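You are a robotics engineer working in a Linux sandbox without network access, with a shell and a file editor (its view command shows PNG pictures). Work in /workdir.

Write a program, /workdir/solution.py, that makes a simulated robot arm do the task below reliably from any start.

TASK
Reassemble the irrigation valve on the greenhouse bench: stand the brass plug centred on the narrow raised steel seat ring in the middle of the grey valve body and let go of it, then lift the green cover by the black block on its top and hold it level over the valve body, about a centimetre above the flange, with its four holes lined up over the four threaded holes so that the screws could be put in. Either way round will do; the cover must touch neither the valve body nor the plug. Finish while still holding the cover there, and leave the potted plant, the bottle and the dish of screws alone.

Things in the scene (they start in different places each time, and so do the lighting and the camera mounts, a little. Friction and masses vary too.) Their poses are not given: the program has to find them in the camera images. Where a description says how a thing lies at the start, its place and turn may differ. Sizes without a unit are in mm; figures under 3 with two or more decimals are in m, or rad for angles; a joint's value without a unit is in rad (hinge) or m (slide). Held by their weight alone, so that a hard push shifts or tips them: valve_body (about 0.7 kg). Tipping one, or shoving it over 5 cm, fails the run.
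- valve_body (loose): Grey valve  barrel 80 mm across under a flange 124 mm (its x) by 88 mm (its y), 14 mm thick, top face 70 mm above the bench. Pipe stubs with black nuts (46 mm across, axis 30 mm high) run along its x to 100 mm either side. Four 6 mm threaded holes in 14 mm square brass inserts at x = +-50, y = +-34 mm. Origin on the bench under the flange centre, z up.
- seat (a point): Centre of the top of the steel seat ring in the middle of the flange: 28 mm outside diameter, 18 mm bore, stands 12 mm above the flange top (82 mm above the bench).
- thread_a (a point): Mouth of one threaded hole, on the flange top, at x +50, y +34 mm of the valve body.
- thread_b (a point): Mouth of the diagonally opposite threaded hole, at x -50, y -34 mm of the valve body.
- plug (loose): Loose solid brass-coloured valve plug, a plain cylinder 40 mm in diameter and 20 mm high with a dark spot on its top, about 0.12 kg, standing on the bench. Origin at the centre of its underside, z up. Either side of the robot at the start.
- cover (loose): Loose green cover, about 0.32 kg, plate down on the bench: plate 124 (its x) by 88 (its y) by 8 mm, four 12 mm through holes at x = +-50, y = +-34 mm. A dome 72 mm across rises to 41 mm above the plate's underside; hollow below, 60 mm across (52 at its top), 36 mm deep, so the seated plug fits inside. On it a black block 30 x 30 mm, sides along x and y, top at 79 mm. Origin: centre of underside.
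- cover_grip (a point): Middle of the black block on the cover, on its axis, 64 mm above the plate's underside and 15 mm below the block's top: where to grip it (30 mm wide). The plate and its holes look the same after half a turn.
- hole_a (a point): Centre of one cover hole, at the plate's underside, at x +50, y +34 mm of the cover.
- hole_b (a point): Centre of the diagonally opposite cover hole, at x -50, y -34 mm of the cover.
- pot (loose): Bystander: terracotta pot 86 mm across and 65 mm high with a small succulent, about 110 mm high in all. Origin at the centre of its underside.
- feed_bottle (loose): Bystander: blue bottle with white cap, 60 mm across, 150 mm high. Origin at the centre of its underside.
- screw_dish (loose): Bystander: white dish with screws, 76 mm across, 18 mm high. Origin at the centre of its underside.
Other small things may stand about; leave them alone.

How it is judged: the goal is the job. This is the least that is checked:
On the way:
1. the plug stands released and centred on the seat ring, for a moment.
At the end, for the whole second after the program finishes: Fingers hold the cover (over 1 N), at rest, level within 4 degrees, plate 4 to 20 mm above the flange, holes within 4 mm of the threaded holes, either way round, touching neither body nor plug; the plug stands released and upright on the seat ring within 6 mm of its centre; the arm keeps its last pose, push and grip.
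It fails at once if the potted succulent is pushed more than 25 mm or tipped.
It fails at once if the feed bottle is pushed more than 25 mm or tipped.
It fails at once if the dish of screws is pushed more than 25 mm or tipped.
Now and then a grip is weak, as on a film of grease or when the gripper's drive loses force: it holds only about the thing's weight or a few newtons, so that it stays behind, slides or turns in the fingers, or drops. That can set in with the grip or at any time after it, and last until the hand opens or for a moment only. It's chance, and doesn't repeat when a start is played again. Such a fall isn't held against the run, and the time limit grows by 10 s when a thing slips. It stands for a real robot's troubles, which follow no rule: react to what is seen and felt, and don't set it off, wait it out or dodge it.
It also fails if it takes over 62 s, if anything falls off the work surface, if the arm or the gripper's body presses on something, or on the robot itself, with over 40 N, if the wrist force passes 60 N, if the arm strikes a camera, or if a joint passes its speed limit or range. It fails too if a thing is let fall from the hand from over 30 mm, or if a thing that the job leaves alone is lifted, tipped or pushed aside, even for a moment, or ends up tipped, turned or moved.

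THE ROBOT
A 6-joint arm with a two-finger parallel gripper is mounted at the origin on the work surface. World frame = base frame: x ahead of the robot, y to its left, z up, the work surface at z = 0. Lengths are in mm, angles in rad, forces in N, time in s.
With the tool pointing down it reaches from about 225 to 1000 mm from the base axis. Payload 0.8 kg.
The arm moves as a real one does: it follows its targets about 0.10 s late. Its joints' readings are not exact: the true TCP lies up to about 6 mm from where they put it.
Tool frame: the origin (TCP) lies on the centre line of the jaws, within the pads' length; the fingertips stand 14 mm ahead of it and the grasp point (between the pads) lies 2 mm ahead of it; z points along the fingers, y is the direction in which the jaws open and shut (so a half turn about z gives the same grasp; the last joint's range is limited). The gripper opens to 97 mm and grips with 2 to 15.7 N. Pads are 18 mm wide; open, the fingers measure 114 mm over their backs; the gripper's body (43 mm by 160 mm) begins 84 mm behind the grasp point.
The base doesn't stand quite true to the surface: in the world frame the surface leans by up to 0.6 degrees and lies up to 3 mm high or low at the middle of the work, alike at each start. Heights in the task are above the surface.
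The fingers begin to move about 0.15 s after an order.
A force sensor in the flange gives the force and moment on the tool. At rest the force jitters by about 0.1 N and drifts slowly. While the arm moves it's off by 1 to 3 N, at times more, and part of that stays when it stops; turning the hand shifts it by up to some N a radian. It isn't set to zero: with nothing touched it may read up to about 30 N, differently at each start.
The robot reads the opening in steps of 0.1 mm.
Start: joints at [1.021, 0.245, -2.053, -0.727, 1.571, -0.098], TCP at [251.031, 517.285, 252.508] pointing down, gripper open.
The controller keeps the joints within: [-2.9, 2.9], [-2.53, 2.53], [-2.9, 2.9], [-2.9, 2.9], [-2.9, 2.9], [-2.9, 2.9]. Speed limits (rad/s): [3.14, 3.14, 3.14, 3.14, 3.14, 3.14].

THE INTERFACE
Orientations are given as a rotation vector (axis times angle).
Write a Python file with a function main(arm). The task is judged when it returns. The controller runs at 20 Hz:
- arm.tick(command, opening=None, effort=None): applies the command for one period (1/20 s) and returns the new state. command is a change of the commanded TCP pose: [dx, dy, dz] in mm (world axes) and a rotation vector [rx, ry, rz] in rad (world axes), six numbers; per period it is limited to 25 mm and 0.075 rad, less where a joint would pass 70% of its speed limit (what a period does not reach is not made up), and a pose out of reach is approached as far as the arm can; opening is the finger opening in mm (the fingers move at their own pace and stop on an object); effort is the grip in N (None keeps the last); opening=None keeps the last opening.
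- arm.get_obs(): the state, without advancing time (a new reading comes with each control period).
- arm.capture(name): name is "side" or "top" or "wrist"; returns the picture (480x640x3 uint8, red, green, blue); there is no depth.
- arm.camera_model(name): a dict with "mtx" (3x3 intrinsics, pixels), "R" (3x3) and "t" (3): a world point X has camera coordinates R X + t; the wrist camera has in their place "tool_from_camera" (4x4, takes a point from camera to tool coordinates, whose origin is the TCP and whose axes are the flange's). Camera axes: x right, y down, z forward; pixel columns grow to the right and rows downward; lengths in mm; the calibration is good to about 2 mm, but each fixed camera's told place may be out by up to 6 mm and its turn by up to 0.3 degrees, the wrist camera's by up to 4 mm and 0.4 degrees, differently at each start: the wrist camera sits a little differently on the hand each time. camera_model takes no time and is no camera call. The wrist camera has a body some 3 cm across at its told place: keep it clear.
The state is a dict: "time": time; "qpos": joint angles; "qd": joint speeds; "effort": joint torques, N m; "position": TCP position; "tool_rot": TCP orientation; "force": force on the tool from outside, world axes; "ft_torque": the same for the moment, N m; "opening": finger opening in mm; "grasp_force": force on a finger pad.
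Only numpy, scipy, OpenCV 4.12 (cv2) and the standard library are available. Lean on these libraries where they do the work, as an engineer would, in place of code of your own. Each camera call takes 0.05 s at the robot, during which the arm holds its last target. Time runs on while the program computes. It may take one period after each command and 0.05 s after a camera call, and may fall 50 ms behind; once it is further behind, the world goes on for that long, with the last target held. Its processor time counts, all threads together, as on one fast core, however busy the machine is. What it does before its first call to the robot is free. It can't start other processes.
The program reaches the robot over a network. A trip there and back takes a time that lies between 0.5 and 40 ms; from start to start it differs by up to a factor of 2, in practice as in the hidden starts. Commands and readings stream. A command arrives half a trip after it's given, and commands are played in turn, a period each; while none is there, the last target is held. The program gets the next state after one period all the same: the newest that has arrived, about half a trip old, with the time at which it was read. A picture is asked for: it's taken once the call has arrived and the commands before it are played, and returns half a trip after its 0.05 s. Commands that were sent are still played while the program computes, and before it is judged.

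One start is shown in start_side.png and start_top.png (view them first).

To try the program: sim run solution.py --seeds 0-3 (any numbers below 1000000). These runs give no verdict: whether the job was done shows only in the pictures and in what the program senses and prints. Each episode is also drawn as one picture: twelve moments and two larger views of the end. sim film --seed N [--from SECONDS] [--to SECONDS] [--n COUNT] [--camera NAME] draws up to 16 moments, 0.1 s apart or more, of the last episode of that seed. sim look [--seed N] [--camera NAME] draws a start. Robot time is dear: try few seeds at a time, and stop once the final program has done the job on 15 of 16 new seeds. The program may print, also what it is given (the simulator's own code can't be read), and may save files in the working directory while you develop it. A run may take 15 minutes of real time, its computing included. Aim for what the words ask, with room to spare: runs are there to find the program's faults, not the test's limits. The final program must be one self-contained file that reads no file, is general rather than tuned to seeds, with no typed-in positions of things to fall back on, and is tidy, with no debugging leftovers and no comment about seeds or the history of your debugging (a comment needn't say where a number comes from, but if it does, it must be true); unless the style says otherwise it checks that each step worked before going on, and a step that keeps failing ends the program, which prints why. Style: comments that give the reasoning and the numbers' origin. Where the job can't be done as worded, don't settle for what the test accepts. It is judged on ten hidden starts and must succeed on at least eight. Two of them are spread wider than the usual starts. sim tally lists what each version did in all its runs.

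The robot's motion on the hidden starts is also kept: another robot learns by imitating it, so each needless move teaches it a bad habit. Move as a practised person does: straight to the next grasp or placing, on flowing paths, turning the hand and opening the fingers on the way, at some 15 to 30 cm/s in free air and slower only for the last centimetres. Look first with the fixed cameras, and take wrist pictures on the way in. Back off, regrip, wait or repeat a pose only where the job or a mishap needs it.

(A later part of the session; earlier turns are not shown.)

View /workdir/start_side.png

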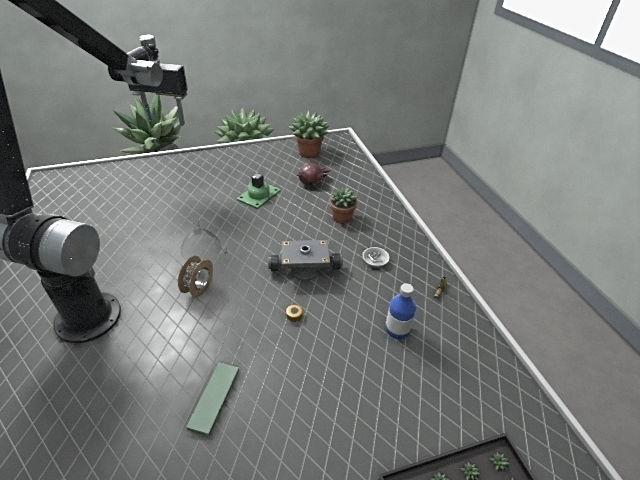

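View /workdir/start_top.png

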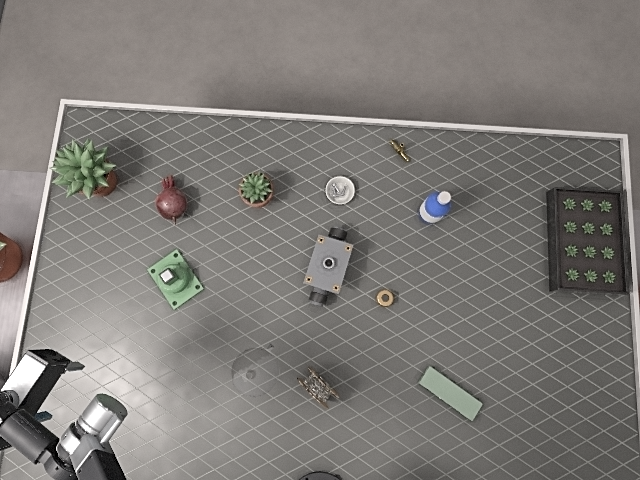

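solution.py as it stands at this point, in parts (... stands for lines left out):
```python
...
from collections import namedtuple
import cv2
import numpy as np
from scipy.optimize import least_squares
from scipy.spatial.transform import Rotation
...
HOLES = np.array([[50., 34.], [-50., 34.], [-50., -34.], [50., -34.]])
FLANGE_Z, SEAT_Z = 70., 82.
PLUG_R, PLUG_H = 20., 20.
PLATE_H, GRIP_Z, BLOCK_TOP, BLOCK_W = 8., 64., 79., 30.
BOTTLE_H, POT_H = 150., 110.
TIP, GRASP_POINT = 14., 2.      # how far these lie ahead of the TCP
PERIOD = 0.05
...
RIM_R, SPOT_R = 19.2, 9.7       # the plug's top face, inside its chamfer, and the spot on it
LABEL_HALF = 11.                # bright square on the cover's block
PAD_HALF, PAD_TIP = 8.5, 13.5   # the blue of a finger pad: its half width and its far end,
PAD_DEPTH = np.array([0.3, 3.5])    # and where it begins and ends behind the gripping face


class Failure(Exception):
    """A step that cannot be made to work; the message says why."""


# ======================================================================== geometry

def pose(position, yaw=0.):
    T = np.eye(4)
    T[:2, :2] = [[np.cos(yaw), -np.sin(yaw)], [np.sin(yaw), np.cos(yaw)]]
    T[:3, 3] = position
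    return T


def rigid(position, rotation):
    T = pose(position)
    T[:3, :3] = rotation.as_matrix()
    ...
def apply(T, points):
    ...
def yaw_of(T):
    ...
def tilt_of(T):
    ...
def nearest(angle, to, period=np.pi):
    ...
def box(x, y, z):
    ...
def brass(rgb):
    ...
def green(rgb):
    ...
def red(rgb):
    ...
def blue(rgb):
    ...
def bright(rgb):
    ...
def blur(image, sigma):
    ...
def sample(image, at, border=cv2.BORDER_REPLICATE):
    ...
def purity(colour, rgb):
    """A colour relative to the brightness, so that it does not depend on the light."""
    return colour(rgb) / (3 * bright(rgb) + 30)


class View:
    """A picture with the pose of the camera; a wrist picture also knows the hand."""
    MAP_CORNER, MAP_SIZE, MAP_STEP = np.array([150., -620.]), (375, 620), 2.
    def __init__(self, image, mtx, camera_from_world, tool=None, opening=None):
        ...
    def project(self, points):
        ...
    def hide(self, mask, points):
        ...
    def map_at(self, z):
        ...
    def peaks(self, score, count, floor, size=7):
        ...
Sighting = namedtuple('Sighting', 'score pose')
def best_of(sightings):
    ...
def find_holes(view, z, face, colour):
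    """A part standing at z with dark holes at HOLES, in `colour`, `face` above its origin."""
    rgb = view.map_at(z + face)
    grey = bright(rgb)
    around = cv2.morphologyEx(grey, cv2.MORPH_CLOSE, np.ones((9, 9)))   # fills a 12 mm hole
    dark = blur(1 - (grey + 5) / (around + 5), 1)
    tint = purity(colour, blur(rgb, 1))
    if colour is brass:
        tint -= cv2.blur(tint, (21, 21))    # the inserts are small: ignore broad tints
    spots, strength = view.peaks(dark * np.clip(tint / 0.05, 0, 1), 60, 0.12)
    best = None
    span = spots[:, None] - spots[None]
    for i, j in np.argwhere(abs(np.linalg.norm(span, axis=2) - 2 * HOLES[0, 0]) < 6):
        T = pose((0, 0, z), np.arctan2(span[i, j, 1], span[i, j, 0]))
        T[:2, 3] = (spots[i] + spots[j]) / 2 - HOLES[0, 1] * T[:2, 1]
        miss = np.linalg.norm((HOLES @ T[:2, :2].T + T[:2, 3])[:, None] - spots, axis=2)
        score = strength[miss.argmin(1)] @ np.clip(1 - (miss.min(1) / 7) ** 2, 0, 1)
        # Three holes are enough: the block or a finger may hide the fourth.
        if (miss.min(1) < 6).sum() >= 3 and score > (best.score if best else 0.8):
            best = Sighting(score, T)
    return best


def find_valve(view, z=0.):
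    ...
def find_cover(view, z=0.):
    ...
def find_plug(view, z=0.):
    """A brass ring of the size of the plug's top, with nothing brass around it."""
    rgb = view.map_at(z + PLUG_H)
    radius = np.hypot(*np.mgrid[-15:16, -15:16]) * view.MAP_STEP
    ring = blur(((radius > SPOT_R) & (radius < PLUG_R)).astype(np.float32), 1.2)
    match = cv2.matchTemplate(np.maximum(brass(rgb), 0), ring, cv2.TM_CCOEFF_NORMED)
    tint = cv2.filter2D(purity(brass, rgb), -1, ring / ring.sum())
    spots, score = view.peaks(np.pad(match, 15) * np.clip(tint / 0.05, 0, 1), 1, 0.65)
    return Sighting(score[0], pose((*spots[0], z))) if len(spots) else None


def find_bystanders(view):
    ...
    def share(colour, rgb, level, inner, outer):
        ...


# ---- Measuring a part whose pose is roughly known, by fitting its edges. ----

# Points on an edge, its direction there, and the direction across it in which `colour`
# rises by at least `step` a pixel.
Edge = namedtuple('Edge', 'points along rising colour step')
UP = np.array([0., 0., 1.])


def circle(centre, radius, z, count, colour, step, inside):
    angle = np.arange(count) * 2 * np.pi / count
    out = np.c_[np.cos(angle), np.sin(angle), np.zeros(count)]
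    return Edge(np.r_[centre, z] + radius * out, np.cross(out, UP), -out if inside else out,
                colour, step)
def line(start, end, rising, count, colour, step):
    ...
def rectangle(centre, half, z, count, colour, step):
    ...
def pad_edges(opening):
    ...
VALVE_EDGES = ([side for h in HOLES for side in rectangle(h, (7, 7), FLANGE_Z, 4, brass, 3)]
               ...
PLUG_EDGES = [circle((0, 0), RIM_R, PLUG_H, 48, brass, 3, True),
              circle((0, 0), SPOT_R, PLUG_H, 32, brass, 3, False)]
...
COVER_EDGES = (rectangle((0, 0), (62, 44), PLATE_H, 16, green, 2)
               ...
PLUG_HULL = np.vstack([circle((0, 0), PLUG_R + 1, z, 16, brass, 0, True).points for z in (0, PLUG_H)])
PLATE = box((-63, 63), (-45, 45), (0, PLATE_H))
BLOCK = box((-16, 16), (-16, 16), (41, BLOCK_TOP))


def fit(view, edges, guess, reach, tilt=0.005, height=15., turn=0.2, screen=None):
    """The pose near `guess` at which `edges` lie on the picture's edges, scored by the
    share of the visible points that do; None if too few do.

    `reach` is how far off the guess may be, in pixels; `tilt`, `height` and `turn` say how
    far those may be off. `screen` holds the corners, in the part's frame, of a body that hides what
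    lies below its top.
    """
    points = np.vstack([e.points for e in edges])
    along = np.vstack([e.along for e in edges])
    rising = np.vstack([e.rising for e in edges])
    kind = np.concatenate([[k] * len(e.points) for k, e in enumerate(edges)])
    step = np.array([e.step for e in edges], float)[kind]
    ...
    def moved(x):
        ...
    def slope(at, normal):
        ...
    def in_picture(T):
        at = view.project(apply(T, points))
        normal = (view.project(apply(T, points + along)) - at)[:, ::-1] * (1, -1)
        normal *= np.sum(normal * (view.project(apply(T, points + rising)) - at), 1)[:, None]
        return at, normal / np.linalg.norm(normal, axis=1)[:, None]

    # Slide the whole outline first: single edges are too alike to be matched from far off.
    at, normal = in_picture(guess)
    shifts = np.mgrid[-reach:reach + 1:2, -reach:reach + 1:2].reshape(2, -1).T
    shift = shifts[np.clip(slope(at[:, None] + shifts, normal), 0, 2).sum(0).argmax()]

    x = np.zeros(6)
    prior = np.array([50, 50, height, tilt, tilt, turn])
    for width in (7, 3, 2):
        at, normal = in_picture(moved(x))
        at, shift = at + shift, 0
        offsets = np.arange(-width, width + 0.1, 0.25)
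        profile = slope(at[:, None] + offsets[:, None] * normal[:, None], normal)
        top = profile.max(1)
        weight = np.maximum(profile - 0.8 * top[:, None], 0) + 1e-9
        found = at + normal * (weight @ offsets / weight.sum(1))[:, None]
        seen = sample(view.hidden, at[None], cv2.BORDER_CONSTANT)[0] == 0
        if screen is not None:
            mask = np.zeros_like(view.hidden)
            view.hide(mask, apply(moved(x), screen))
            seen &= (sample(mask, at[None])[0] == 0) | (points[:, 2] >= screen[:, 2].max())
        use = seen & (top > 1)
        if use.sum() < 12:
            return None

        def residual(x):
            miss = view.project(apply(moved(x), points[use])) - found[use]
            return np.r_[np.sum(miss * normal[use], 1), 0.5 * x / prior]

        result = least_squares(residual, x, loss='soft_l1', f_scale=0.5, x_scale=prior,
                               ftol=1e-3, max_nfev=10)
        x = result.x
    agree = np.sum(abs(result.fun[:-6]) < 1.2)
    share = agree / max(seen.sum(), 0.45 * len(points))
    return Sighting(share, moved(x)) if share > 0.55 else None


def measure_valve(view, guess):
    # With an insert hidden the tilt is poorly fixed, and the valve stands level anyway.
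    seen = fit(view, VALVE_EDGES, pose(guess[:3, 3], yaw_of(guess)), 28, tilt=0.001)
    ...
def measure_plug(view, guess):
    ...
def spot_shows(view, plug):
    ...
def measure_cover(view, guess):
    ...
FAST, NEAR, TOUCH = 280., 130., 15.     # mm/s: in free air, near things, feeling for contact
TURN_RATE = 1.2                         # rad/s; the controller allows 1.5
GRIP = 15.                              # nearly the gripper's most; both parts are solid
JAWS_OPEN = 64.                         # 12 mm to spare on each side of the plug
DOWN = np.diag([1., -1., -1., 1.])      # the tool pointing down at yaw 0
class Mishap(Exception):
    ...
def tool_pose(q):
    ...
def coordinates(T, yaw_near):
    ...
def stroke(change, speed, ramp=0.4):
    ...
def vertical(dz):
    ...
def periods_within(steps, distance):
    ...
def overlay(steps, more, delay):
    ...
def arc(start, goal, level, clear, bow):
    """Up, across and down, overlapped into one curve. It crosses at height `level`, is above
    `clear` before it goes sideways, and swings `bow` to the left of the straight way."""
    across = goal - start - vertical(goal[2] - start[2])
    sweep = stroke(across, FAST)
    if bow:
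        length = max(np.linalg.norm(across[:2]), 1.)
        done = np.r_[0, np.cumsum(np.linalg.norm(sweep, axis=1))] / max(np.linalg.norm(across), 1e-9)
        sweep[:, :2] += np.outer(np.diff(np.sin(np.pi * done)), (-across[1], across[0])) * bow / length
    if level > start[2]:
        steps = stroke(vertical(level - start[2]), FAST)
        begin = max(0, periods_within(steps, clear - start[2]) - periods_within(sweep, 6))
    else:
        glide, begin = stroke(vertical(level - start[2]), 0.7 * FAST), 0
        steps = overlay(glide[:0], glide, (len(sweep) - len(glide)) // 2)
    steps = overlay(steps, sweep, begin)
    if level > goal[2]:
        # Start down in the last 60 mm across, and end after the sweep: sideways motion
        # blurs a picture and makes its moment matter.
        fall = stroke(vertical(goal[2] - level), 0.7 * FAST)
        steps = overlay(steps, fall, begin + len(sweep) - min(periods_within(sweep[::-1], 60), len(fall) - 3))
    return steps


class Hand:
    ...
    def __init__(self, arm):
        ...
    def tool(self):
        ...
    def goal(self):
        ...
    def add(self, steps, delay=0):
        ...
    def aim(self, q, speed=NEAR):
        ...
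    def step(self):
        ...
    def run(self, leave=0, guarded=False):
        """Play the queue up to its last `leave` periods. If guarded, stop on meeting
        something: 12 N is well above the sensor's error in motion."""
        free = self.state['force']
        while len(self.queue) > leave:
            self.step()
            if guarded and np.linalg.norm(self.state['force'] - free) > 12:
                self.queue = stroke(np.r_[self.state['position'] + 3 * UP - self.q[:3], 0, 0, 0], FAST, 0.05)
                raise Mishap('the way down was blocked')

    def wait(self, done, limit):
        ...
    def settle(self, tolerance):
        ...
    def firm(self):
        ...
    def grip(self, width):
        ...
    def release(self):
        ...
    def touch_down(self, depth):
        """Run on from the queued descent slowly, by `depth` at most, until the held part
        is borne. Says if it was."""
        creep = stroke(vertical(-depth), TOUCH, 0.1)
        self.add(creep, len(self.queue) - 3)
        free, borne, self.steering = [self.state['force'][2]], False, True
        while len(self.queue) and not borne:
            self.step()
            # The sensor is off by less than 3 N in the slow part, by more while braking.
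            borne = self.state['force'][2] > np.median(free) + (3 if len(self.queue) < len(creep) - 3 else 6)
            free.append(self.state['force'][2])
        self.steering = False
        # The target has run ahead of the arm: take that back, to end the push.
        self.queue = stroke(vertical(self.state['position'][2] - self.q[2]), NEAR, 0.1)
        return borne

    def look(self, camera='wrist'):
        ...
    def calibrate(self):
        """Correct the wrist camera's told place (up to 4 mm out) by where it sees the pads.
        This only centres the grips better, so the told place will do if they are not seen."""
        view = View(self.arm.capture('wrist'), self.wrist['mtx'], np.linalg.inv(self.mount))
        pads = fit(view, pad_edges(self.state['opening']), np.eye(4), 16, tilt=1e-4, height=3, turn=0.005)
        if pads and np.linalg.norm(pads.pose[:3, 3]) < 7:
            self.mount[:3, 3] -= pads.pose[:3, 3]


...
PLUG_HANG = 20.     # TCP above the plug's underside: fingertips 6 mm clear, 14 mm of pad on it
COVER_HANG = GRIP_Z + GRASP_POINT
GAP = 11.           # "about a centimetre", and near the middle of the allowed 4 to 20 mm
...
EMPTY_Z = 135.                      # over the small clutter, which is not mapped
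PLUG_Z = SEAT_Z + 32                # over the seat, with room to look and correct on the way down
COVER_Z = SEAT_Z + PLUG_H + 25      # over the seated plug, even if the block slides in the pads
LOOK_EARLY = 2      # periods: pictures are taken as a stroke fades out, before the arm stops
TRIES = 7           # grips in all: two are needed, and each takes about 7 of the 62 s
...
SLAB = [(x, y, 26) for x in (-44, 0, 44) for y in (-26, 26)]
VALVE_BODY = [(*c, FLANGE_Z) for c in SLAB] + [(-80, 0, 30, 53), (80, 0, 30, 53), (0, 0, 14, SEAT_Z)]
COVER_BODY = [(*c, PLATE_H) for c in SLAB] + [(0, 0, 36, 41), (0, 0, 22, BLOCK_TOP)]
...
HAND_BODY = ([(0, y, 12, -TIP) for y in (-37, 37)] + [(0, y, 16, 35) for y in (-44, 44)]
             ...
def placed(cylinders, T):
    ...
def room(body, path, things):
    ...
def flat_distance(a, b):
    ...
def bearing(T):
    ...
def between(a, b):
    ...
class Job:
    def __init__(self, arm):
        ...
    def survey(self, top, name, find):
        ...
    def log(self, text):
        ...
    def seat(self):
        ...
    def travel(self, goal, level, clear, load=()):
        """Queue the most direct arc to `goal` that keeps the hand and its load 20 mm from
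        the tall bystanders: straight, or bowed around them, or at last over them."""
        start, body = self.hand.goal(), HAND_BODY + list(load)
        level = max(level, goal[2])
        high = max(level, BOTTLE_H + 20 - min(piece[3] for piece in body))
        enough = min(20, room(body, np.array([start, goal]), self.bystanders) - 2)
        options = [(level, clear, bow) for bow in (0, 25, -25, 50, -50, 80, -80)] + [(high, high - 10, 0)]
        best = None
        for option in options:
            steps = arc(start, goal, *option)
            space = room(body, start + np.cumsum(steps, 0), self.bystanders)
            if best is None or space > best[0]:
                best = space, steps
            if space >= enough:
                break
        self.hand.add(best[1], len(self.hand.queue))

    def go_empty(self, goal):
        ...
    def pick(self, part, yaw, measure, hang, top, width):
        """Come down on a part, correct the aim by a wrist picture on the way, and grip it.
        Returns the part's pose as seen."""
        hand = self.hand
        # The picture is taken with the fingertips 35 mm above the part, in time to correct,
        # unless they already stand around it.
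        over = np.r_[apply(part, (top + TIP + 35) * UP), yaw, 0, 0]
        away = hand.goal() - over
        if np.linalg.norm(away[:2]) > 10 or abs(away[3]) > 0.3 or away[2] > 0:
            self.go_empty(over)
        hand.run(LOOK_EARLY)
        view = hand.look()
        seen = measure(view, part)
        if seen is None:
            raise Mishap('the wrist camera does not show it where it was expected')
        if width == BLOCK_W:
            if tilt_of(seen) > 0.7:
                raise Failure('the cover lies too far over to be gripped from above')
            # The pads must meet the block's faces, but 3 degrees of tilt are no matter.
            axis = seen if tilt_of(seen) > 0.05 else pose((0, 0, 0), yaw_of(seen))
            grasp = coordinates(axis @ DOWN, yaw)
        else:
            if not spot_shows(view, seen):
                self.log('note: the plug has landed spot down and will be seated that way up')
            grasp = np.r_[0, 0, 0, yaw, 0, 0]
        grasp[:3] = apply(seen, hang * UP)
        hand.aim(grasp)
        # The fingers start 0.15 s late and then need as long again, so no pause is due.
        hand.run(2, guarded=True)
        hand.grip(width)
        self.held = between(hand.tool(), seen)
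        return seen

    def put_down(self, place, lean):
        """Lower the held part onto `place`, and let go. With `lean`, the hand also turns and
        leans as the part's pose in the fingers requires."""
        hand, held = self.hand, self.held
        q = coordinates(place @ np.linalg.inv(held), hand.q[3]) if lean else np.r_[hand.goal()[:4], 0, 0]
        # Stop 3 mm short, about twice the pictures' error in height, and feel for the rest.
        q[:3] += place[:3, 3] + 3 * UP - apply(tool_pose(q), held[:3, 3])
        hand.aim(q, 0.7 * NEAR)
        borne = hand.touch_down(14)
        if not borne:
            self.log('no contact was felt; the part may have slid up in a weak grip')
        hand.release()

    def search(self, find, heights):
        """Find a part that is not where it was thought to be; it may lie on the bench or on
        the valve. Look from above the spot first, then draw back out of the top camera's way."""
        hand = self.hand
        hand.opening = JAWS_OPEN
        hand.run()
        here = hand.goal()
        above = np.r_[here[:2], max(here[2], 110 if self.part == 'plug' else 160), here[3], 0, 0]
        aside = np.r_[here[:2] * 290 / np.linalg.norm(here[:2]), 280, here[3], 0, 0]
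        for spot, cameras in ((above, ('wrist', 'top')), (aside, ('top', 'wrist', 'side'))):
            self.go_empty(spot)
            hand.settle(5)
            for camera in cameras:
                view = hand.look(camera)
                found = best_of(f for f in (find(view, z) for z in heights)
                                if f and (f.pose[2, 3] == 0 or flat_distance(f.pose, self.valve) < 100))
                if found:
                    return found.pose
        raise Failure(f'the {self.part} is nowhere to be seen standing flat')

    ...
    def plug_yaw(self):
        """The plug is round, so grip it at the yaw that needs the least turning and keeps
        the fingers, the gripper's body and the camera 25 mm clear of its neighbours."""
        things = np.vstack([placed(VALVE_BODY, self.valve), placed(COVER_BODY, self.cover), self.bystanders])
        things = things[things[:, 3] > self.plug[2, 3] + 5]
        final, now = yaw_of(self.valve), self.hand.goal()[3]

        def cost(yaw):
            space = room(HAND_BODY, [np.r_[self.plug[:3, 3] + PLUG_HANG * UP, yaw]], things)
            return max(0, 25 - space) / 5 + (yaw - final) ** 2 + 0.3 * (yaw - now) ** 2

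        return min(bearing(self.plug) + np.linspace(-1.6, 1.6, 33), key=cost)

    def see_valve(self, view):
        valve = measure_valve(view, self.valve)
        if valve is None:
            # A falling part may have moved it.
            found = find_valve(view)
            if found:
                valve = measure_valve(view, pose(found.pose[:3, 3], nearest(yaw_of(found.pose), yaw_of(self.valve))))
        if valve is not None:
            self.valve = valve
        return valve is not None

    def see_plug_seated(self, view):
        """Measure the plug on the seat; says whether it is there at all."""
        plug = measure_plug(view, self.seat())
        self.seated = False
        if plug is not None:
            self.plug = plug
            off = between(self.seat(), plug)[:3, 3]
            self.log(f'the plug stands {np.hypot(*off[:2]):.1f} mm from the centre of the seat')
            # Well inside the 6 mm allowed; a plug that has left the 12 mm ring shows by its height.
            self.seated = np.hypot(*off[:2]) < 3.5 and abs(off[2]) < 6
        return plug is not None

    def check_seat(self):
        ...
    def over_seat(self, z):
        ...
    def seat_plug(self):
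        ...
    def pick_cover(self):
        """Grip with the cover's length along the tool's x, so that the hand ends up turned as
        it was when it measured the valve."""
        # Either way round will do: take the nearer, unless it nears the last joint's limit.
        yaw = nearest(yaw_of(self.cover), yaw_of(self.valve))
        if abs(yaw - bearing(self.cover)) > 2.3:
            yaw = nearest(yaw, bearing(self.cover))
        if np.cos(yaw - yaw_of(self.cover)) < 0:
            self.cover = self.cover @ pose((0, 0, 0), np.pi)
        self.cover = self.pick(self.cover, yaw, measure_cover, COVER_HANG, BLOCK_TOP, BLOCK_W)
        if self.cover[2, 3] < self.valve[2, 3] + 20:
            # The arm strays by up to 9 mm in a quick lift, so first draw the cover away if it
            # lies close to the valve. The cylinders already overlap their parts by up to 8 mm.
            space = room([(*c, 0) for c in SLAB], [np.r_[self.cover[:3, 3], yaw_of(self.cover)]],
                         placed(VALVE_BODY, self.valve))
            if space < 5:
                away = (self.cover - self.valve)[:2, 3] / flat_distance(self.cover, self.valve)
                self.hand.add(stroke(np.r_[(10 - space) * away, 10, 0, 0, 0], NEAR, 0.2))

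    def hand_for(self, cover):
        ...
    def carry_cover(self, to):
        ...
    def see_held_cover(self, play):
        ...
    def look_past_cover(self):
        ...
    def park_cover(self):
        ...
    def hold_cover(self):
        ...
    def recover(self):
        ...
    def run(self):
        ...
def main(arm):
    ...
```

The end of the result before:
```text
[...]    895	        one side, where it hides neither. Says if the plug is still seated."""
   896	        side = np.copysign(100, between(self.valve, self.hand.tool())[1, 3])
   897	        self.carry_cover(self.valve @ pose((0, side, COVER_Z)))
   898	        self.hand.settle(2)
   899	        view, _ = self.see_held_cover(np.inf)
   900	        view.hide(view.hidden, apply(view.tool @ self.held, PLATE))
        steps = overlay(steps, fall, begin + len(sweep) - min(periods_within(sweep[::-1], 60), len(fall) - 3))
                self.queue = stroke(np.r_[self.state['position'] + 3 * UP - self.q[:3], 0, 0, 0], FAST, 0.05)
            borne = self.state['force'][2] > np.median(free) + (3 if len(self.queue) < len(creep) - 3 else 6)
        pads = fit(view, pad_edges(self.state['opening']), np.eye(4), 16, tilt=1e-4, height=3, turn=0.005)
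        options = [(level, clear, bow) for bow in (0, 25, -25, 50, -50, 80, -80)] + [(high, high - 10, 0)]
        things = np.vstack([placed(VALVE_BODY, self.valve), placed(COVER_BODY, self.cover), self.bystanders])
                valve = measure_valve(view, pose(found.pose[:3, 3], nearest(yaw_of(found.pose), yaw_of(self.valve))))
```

```bash
cd /workdir; python3 - <<'E'
s=open('solution.py').read()
def rep(a,b):
    global s
    assert s.count(a)==1,a
    s=s.replace(a,b)
rep("UP = np.array([0., 0., 1.])\n","")
rep("""=== geometry

""","""=== geometry

UP = np.array([0., 0., 1.])


""")
rep('''    far those may be off. `screen` holds the corners, in the part's frame, of a body that hides what
    lies below its top.''','''    far those may be off. `screen` holds the corners, in the part's frame, of a body that
    hides what lies below its top.''')
rep('''    agree = np.sum(abs(result.fun[:-6]) < 1.2)
''','''    # A true fit leaves about 0.3 pixels; a part more than half hidden cannot score fully.
    agree = np.sum(abs(result.fun[:-6]) < 1.2)
''')
rep('''    for width in (7, 3, 2):
''','''    for width in (7, 3, 2):     # pixels searched to each side of an edge, narrowing each pass
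''')
rep('''    spots, score = view.peaks(np.pad(match''','''    # From the top camera the plug scores about 0.9.
    spots, score = view.peaks(np.pad(match''')
rep('''        # Three holes are enough: the block or a finger may hide the fourth.
''','''        # Three holes are enough, as the block or a finger may hide the fourth. From the
        # top camera the true pattern scores 1.5 or more.
''')
rep('''    MAP_CORNER, MAP_SIZE''','''    # Maps span x 150..900 and y -620..620 at 2 mm a pixel, about what the top camera resolves.
    MAP_CORNER, MAP_SIZE''')
rep('''        steps = overlay(steps, fall, begin + len(sweep) - min(periods_within(sweep[::-1], 60), len(fall) - 3))
''','''        early = min(periods_within(sweep[::-1], 60), len(fall) - 3)
        steps = overlay(steps, fall, begin + len(sweep) - early)
''')
rep('''                self.queue = stroke(np.r_[self.state['position'] + 3 * UP - self.q[:3], 0, 0, 0], FAST, 0.05)
''','''                back = self.state['position'] + 3 * UP - self.q[:3]
                self.queue = stroke(np.r_[back, 0, 0, 0], FAST, PERIOD)
''')
rep('''            borne = self.state['force'][2] > np.median(free) + (3 if len(self.queue) < len(creep) - 3 else 6)
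''','''            margin = 3 if len(self.queue) < len(creep) - 3 else 6
            borne = self.state['force'][2] > np.median(free) + margin
''')
rep('''        pads = fit(view, pad_edges(self.state['opening']), np.eye(4), 16, tilt=1e-4, height=3, turn=0.005)
''','''        edges = pad_edges(self.state['opening'])
        pads = fit(view, edges, np.eye(4), 16, tilt=1e-4, height=3, turn=0.005)
''')
rep('''        options = [(level, clear, bow) for bow in (0, 25, -25, 50, -50, 80, -80)] + [(high, high - 10, 0)]
''','''        options = [(level, clear, bow) for bow in (0, 25, -25, 50, -50, 80, -80)]
        options.append((high, high - 10, 0))
''')
rep('''placed(COVER_BODY, self.cover), self.bystanders])''','''placed(COVER_BODY, self.cover),
                            self.bystanders])''')
rep('''                valve = measure_valve(view, pose(found.pose[:3, 3], nearest(yaw_of(found.pose), yaw_of(self.valve))))
''','''                yaw = nearest(yaw_of(found.pose), yaw_of(self.valve))
                valve = measure_valve(view, pose(found.pose[:3, 3], yaw))
''')
rep('''        hand = self.hand
        hand.opening = JAWS_OPEN
        hand.run()
''','''        hand = self.hand

        def weigh(found):
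            """The fixed cameras hardly tell the height, so use where the valve stands. In
            doubt take the higher place: then the hand stops short rather than strikes."""
            x, y, _ = between(self.valve, found.pose)[:3, 3]
            if found.pose[2, 3] > 0:
                return Sighting(1.08 * found.score, found.pose) if np.hypot(x, y) < 100 else None
            return found if abs(x) > 62 or abs(y) > 44 else None

        if hand.state['grasp_force'] > 1:
            hand.release()
        hand.opening = JAWS_OPEN
        hand.run()
''')
rep('''                found = best_of(f for f in (find(view, z) for z in heights)
                                if f and (f.pose[2, 3] == 0 or flat_distance(f.pose, self.valve) < 100))
''','''                found = best_of(map(weigh, filter(None, (find(view, z) for z in heights))))
''')
rep('''        # The fingers start 0.15 s late and then need as long again, so no pause is due.
''','''        # The fingers start 0.15 s late and need 0.2 s to close, so order it before the end.
''')
rep('''        # Either way round will do: take the nearer, unless it nears the last joint's limit.
''','''        # Either way round will do: take the nearer, unless the last joint, which stands at
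        # about yaw minus bearing, would come within 0.6 of its limit of 2.9.
''')
rep('''        # Stop 3 mm short, about twice the pictures' error in height, and feel for the rest.
''','''        # Stop 3 mm short, more than the pictures' usual error in height, and feel for the rest.
''')
rep("a plug that has left the 12 mm ring shows by its height.","a plug that has left the ring stands 12 mm lower.")
open('solution.py','w').write(s)
E
sed -n '1,45p;445,680p' solution.py; sed -n '/def look_past_cover/,$p' solution.py
```

```text
"""Reassemble the irrigation valve: plug onto the seat, then hold the cover over the flange.

The fixed cameras and the arm's own readings are each some 6 mm out, more than the job
allows, so they only bring the hand near. The accuracy comes from the wrist camera: it
measures the part in the hand and the valve with the hand turned the same way, so that
its mounting error and the arm's error are common to both and drop out.

Lengths are in mm, angles in rad, forces in N and times in s. A pose is a 4x4 matrix.
"""
from collections import namedtuple

import cv2
import numpy as np
from scipy.optimize import least_squares
from scipy.spatial.transform import Rotation

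# ---- Sizes from the task description ----
HOLES = np.array([[50., 34.], [-50., 34.], [-50., -34.], [50., -34.]])
FLANGE_Z, SEAT_Z = 70., 82.
PLUG_R, PLUG_H = 20., 20.
PLATE_H, GRIP_Z, BLOCK_TOP, BLOCK_W = 8., 64., 79., 30.
BOTTLE_H, POT_H = 150., 110.
TIP, GRASP_POINT = 14., 2.      # how far these lie ahead of the TCP
PERIOD = 0.05
# ---- Sizes measured in wrist pictures ----
RIM_R, SPOT_R = 19.2, 9.7       # the plug's top face, inside its chamfer, and the spot on it
LABEL_HALF = 11.                # bright square on the cover's block
PAD_HALF, PAD_TIP = 8.5, 13.5   # the blue of a finger pad: its half width and its far end,
PAD_DEPTH = np.array([0.3, 3.5])    # and where it begins and ends behind the gripping face


class Failure(Exception):
    """A step that cannot be made to work; the message says why."""


# ======================================================================== geometry

UP = np.array([0., 0., 1.])


def pose(position, yaw=0.):
    T = np.eye(4)
    T[:2, :2] = [[np.cos(yaw), -np.sin(yaw)], [np.sin(yaw), np.cos(yaw)]]
    T[:3, 3] = position
    return T
        done = np.r_[0, np.cumsum(np.linalg.norm(sweep, axis=1))] / max(np.linalg.norm(across), 1e-9)
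        sweep[:, :2] += np.outer(np.diff(np.sin(np.pi * done)), (-across[1], across[0])) * bow / length
    if level > start[2]:
        steps = stroke(vertical(level - start[2]), FAST)
        begin = max(0, periods_within(steps, clear - start[2]) - periods_within(sweep, 6))
    else:
        glide, begin = stroke(vertical(level - start[2]), 0.7 * FAST), 0
        steps = overlay(glide[:0], glide, (len(sweep) - len(glide)) // 2)
    steps = overlay(steps, sweep, begin)
    if level > goal[2]:
        # Start down in the last 60 mm across, and end after the sweep: sideways motion
        # blurs a picture and makes its moment matter.
        fall = stroke(vertical(goal[2] - level), 0.7 * FAST)
        early = min(periods_within(sweep[::-1], 60), len(fall) - 3)
        steps = overlay(steps, fall, begin + len(sweep) - early)
    return steps


class Hand:
    """Plays overlapping strokes, whose sum is one flowing path, and takes the pictures."""

    def __init__(self, arm):
        self.arm, self.state = arm, arm.get_obs()
        self.q = coordinates(self.tool(), self.state['qpos'][0])
        self.queue = np.zeros((0, 6))
        self.opening = self.state['opening']
        self.holding = None             # width of the part in the fingers
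        self.speed = 0.
        self.steering, self.trim, self.plumb = False, np.zeros(3), 0
        self.wrist = arm.camera_model('wrist')
        self.mount = np.array(self.wrist['tool_from_camera'])

    def tool(self):
        return rigid(self.state['position'], Rotation.from_rotvec(self.state['tool_rot']))

    def goal(self):
        """Where the queued strokes end."""
        return self.q + self.queue.sum(0)

    def add(self, steps, delay=0):
        self.queue = overlay(self.queue, steps, delay)

    def aim(self, q, speed=NEAR):
        """Bend the path to end at q. The sideways part is quick, so that the last stretch
        is straight down."""
        change = q - self.goal()
        self.add(stroke(change - vertical(change[2]), NEAR, 0.25))
        self.add(stroke(vertical(change[2]), speed, 0.35))

    def step(self):
        """One control period."""
        before, was = tool_pose(self.q), self.state['position']
        self.q, self.queue = self.q + self.queue[:1].sum(0), self.queue[1:]
        after = tool_pose(self.q)
        move = after[:3, 3] - before[:3, 3]
        turn = Rotation.from_matrix(after[:3, :3] @ before[:3, :3].T).as_rotvec()
        # In a slow descent the arm strays some 3 mm sideways, and it only makes that up at
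        # rest. When setting a part down, steer against it once the target has been plumb for
        # the arm's lag of 3 periods, with a gain low enough for that lag. Then let it fade.
        self.plumb = self.plumb + 1 if np.linalg.norm(move[:2]) < 0.05 else 0
        if not self.steering:
            nudge = -0.1 * self.trim * (self.holding is None)
        elif self.plumb > 2:
            nudge = np.clip(self.trim + 0.2 * (self.q[:3] - was) * (1, 1, 0), -5, 5) - self.trim
        else:
            nudge = np.zeros(3)
        self.trim += nudge
        self.state = self.arm.tick(np.r_[move + nudge, turn], self.opening, GRIP)
        self.speed = np.linalg.norm(self.state['position'] - was) / PERIOD
        if self.holding and self.state['opening'] < self.holding - 8:
            self.holding, self.steering = None, False
            self.queue = self.queue[:3] * np.array([[0.7], [0.4], [0.15]])[:len(self.queue)]   # brake
            raise Mishap('it slipped out of the fingers')

    def run(self, leave=0, guarded=False):
        """Play the queue up to its last `leave` periods. If guarded, stop on meeting
        something: 12 N is well above the sensor's error in motion."""
        free = self.state['force']
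        while len(self.queue) > leave:
            self.step()
            if guarded and np.linalg.norm(self.state['force'] - free) > 12:
                back = self.state['position'] + 3 * UP - self.q[:3]
                self.queue = stroke(np.r_[back, 0, 0, 0], FAST, PERIOD)
                raise Mishap('the way down was blocked')

    def wait(self, done, limit):
        for _ in range(round(limit / PERIOD)):
            if done():
                break
            self.step()

    def settle(self, tolerance):
        """Let the arm catch up with its target."""
        self.run()
        self.wait(lambda: self.speed < 5 * tolerance
                  and np.linalg.norm(self.state['position'] - self.q[:3]) < tolerance, 0.5)

    def firm(self):
        return self.state['grasp_force'] > 0.6 * GRIP

    def grip(self, width):
        """Close on a part. If the force does not come, let go where it stands and close again."""
        for _ in range(2):
            self.opening = 0.
            self.wait(self.firm, 0.9)
            if abs(self.state['opening'] - width) > 4:
                raise Mishap('the fingers did not close on it squarely')
            if self.firm():
                self.holding = width
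                return
            self.release()
        raise Mishap('the grip has no force')

    def release(self):
        self.holding, self.opening = None, JAWS_OPEN
        self.wait(lambda: self.state['opening'] > JAWS_OPEN - 12, 1.2)

    def touch_down(self, depth):
        """Run on from the queued descent slowly, by `depth` at most, until the held part
        is borne. Says if it was."""
        creep = stroke(vertical(-depth), TOUCH, 0.1)
        self.add(creep, len(self.queue) - 3)
        free, borne, self.steering = [self.state['force'][2]], False, True
        while len(self.queue) and not borne:
            self.step()
            # The sensor is off by less than 3 N in the slow part, by more while braking.
            margin = 3 if len(self.queue) < len(creep) - 3 else 6
            borne = self.state['force'][2] > np.median(free) + margin
            free.append(self.state['force'][2])
        self.steering = False
        # The target has run ahead of the arm: take that back, to end the push.
        self.queue = stroke(vertical(self.state['position'][2] - self.q[2]), NEAR, 0.1)
        return borne

    def look(self, camera='wrist'):
        before = self.arm.get_obs()
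        image = self.arm.capture(camera)
        self.state = after = self.arm.get_obs()
        if camera != 'wrist':
            model = self.arm.camera_model(camera)
            return View(image, model['mtx'], rigid(model['t'], Rotation.from_matrix(model['R'])))
        # The picture is from 0.05 s before the call's end, between the two readings.
        share = np.clip(1 - 0.05 / max(after['time'] - before['time'], 1e-3), 0, 1)
        turns = Rotation.from_rotvec([before['tool_rot'], after['tool_rot']])
        tool = rigid((1 - share) * before['position'] + share * after['position'],
                     turns.mean([1 - share, share]))
        return View(image, self.wrist['mtx'], np.linalg.inv(tool @ self.mount), tool, after['opening'])

    def calibrate(self):
        """Correct the wrist camera's told place (up to 4 mm out) by where it sees the pads.
        This only centres the grips better, so the told place will do if they are not seen."""
        view = View(self.arm.capture('wrist'), self.wrist['mtx'], np.linalg.inv(self.mount))
        edges = pad_edges(self.state['opening'])
        pads = fit(view, edges, np.eye(4), 16, tilt=1e-4, height=3, turn=0.005)
        if pads and np.linalg.norm(pads.pose[:3, 3]) < 7:
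            self.mount[:3, 3] -= pads.pose[:3, 3]


# ======================================================================== the job

PLUG_HANG = 20.     # TCP above the plug's underside: fingertips 6 mm clear, 14 mm of pad on it
COVER_HANG = GRIP_Z + GRASP_POINT
GAP = 11.           # "about a centimetre", and near the middle of the allowed 4 to 20 mm
# Heights of the lowest point in transit. Parts go no higher than they must, in case they drop.
EMPTY_Z = 135.                      # over the small clutter, which is not mapped
PLUG_Z = SEAT_Z + 32                # over the seat, with room to look and correct on the way down
COVER_Z = SEAT_Z + PLUG_H + 25      # over the seated plug, even if the block slides in the pads
LOOK_EARLY = 2      # periods: pictures are taken as a stroke fades out, before the arm stops
TRIES = 7           # grips in all: two are needed, and each takes about 7 of the 62 s

# Upright cylinders (x, y, radius, height) that enclose each part. The flange and the
# cover's plate have the same 124 by 88 mm outline.
SLAB = [(x, y, 26) for x in (-44, 0, 44) for y in (-26, 26)]
VALVE_BODY = [(*c, FLANGE_Z) for c in SLAB] + [(-80, 0, 30, 53), (80, 0, 30, 53), (0, 0, 14, SEAT_Z)]
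COVER_BODY = [(*c, PLATE_H) for c in SLAB] + [(0, 0, 36, 41), (0, 0, 22, BLOCK_TOP)]
# The open hand at yaw 0, with the height of each piece's lower end above the TCP:
# fingertips, upper fingers, body and camera.
HAND_BODY = ([(0, y, 12, -TIP) for y in (-37, 37)] + [(0, y, 16, 35) for y in (-44, 44)]
             + [(0, y, 30, 70) for y in (-60, -30, 0, 30, 60)] + [(67, -18, 25, 115)])


def placed(cylinders, T):
    out = np.array(cylinders, float)
    out[:, [0, 1, 3]] = apply(T, out[:, [0, 1, 3]])
    return out


def room(body, path, things):
    """The least gap between `body`, carried along a path of (x, y, z, yaw), and those
    `things` that it does not pass at least 10 mm above."""
    pieces = np.vstack([placed(body, pose(q[:3], q[3])) for q in path])[:, None]
    gap = np.linalg.norm(pieces[..., :2] - things[:, :2], axis=2) - pieces[..., 2] - things[:, 2]
    return gap[pieces[..., 3] < things[:, 3] + 10].min(initial=100)


def flat_distance(a, b):
    return np.linalg.norm((a[:3, 3] - b[:3, 3])[:2])


def bearing(T):
    return np.arctan2(T[1, 3], T[0, 3])


def between(a, b):
    """Pose b as seen from pose a."""
    return np.linalg.inv(a) @ b


class Job:
    def __init__(self, arm):
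        self.hand = Hand(arm)
        top = self.hand.look('top')
        self.hand.calibrate()
        self.valve = self.survey(top, 'valve', find_valve)
        self.plug = self.survey(top, 'plug', find_plug)
        self.cover = self.cover_home = self.survey(top, 'cover', find_cover)
        self.bystanders = find_bystanders(top)
        # Of the valve's two like ends, the hand works with its camera over the far one.
        self.valve = pose(self.valve[:3, 3], nearest(yaw_of(self.valve), bearing(self.valve)))
        self.top_error = None       # what the top camera is out by, once that is known
        self.part = 'plug'          # the part being dealt with
        self.seated = False         # the plug has been seen standing on the seat
        self.disturbed = False      # since then, the cover may have knocked it or the valve
        self.held = None            # pose in the tool of the part in the fingers

    def survey(self, top, name, find):
        found = find(top) or find(self.hand.look('side'))
        if not found:
            raise Failure(f'neither fixed camera shows the {name}')
        return found.pose

    def log(self, text):
        print(f"{self.hand.state['time']:5.1f} s  {text}")

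    def seat(self):
        return self.valve @ pose(SEAT_Z * UP)
    def look_past_cover(self):
        """After a knock, measure the valve and the plug anew with the cover held 100 mm to
        one side, where it hides neither. Says if the plug is still seated."""
        side = np.copysign(100, between(self.valve, self.hand.tool())[1, 3])
        self.carry_cover(self.valve @ pose((0, side, COVER_Z)))
        self.hand.settle(2)
        view, _ = self.see_held_cover(np.inf)
        view.hide(view.hidden, apply(view.tool @ self.held, PLATE))
        self.disturbed = False
        return self.see_valve(view) and self.see_plug_seated(view) and self.seated

    def park_cover(self):
        """Stand the cover where it first stood, and go back to see to the plug."""
        home = pose(self.cover_home[:3, 3], nearest(yaw_of(self.cover_home), bearing(self.cover_home)))
        self.carry_cover(pose(30 * UP) @ home)
        self.hand.run(LOOK_EARLY)
        self.see_held_cover(np.inf)
        self.cover = home
        self.put_down(home, lean=True)
        self.go_empty(self.over_seat(PLUG_Z + 15))
        self.hand.settle(2)
        self.check_seat()

    def hold_cover(self):
        """Bring the cover to its place over the flange. Says if it is held there soundly."""
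        hand, self.part = self.hand, 'cover'
        if not hand.holding:
            self.pick_cover()
            off = between(self.valve @ pose(FLANGE_Z * UP), self.cover)[:3, 3]
            # On the valve but not squarely on the flange, it may have met the plug.
            self.disturbed |= off[2] > -50 and np.linalg.norm(off) > 5
        if self.disturbed and not self.look_past_cover():
            self.park_cover()
            return False
        slipped = False
        if flat_distance(hand.tool(), self.valve) > 15:
            self.carry_cover(self.valve @ pose(COVER_Z * UP))
            hand.run(LOOK_EARLY)
            # A sound grip shifts the cover by up to 2 mm as it closes and lifts.
            _, slipped = self.see_held_cover(4)
        target = self.valve @ pose((FLANGE_Z + GAP) * UP)
        holes = np.c_[HOLES, np.zeros(4)]
        for _ in range(4):
            if slipped or not hand.firm():
                # Such a grip may give way altogether. The flange is the nearest safe place,
                # and the dome clears the plug, so stand the cover there to grip it afresh.
                self.log('the grip on the cover is weak; setting it down to regrip')
                self.cover = self.valve @ pose(FLANGE_Z * UP)
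                self.put_down(self.cover, lean=True)
                return False
            hand.aim(self.hand_for(target), 0.6 * NEAR)
            hand.run(guarded=True)
            hand.settle(1)
            view, slipped = self.see_held_cover(2.5)
            miss = apply(between(target, view.tool @ self.held), holes) - holes
            aside = np.linalg.norm(miss[:, :2], axis=1).max()
            # Within half of what is allowed: 4 mm sideways, and 7 mm down.
            if aside < 2 and abs(miss[:, 2]).max() < 3.5 and hand.firm() and not slipped:
                self.log(f'the cover is held {GAP + miss[:, 2].mean():.1f} mm above the flange, '
                         f'its holes within {aside:.1f} mm')
                return True
        raise Failure('the cover does not come to rest over the threaded holes')

    # ---- the whole ----

    def recover(self):
        """Find out how things stand after a mishap."""
        if self.part == 'plug':
            self.plug = self.search(find_plug, (0, FLANGE_Z, SEAT_Z))
        elif self.hand.holding:
            self.disturbed = True
        else:
            self.cover = self.search(find_cover, (0, 35, FLANGE_Z, SEAT_Z + PLUG_H))
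            # The cover reaches 76 mm from its centre, the valve 100 mm.
            self.disturbed |= flat_distance(self.cover, self.valve) < 180

    def run(self):
        for _ in range(TRIES):
            try:
                if not self.seated:
                    self.seat_plug()
                elif self.hold_cover():
                    return
            except Mishap as mishap:
                self.log(f'{self.part}: {mishap}')
                self.recover()
        raise Failure(f'the {self.part} is still not in place after {TRIES} grips in all')


def main(arm):
    try:
        Job(arm).run()
    except Failure as failure:
        print('Stopped:', failure)
```

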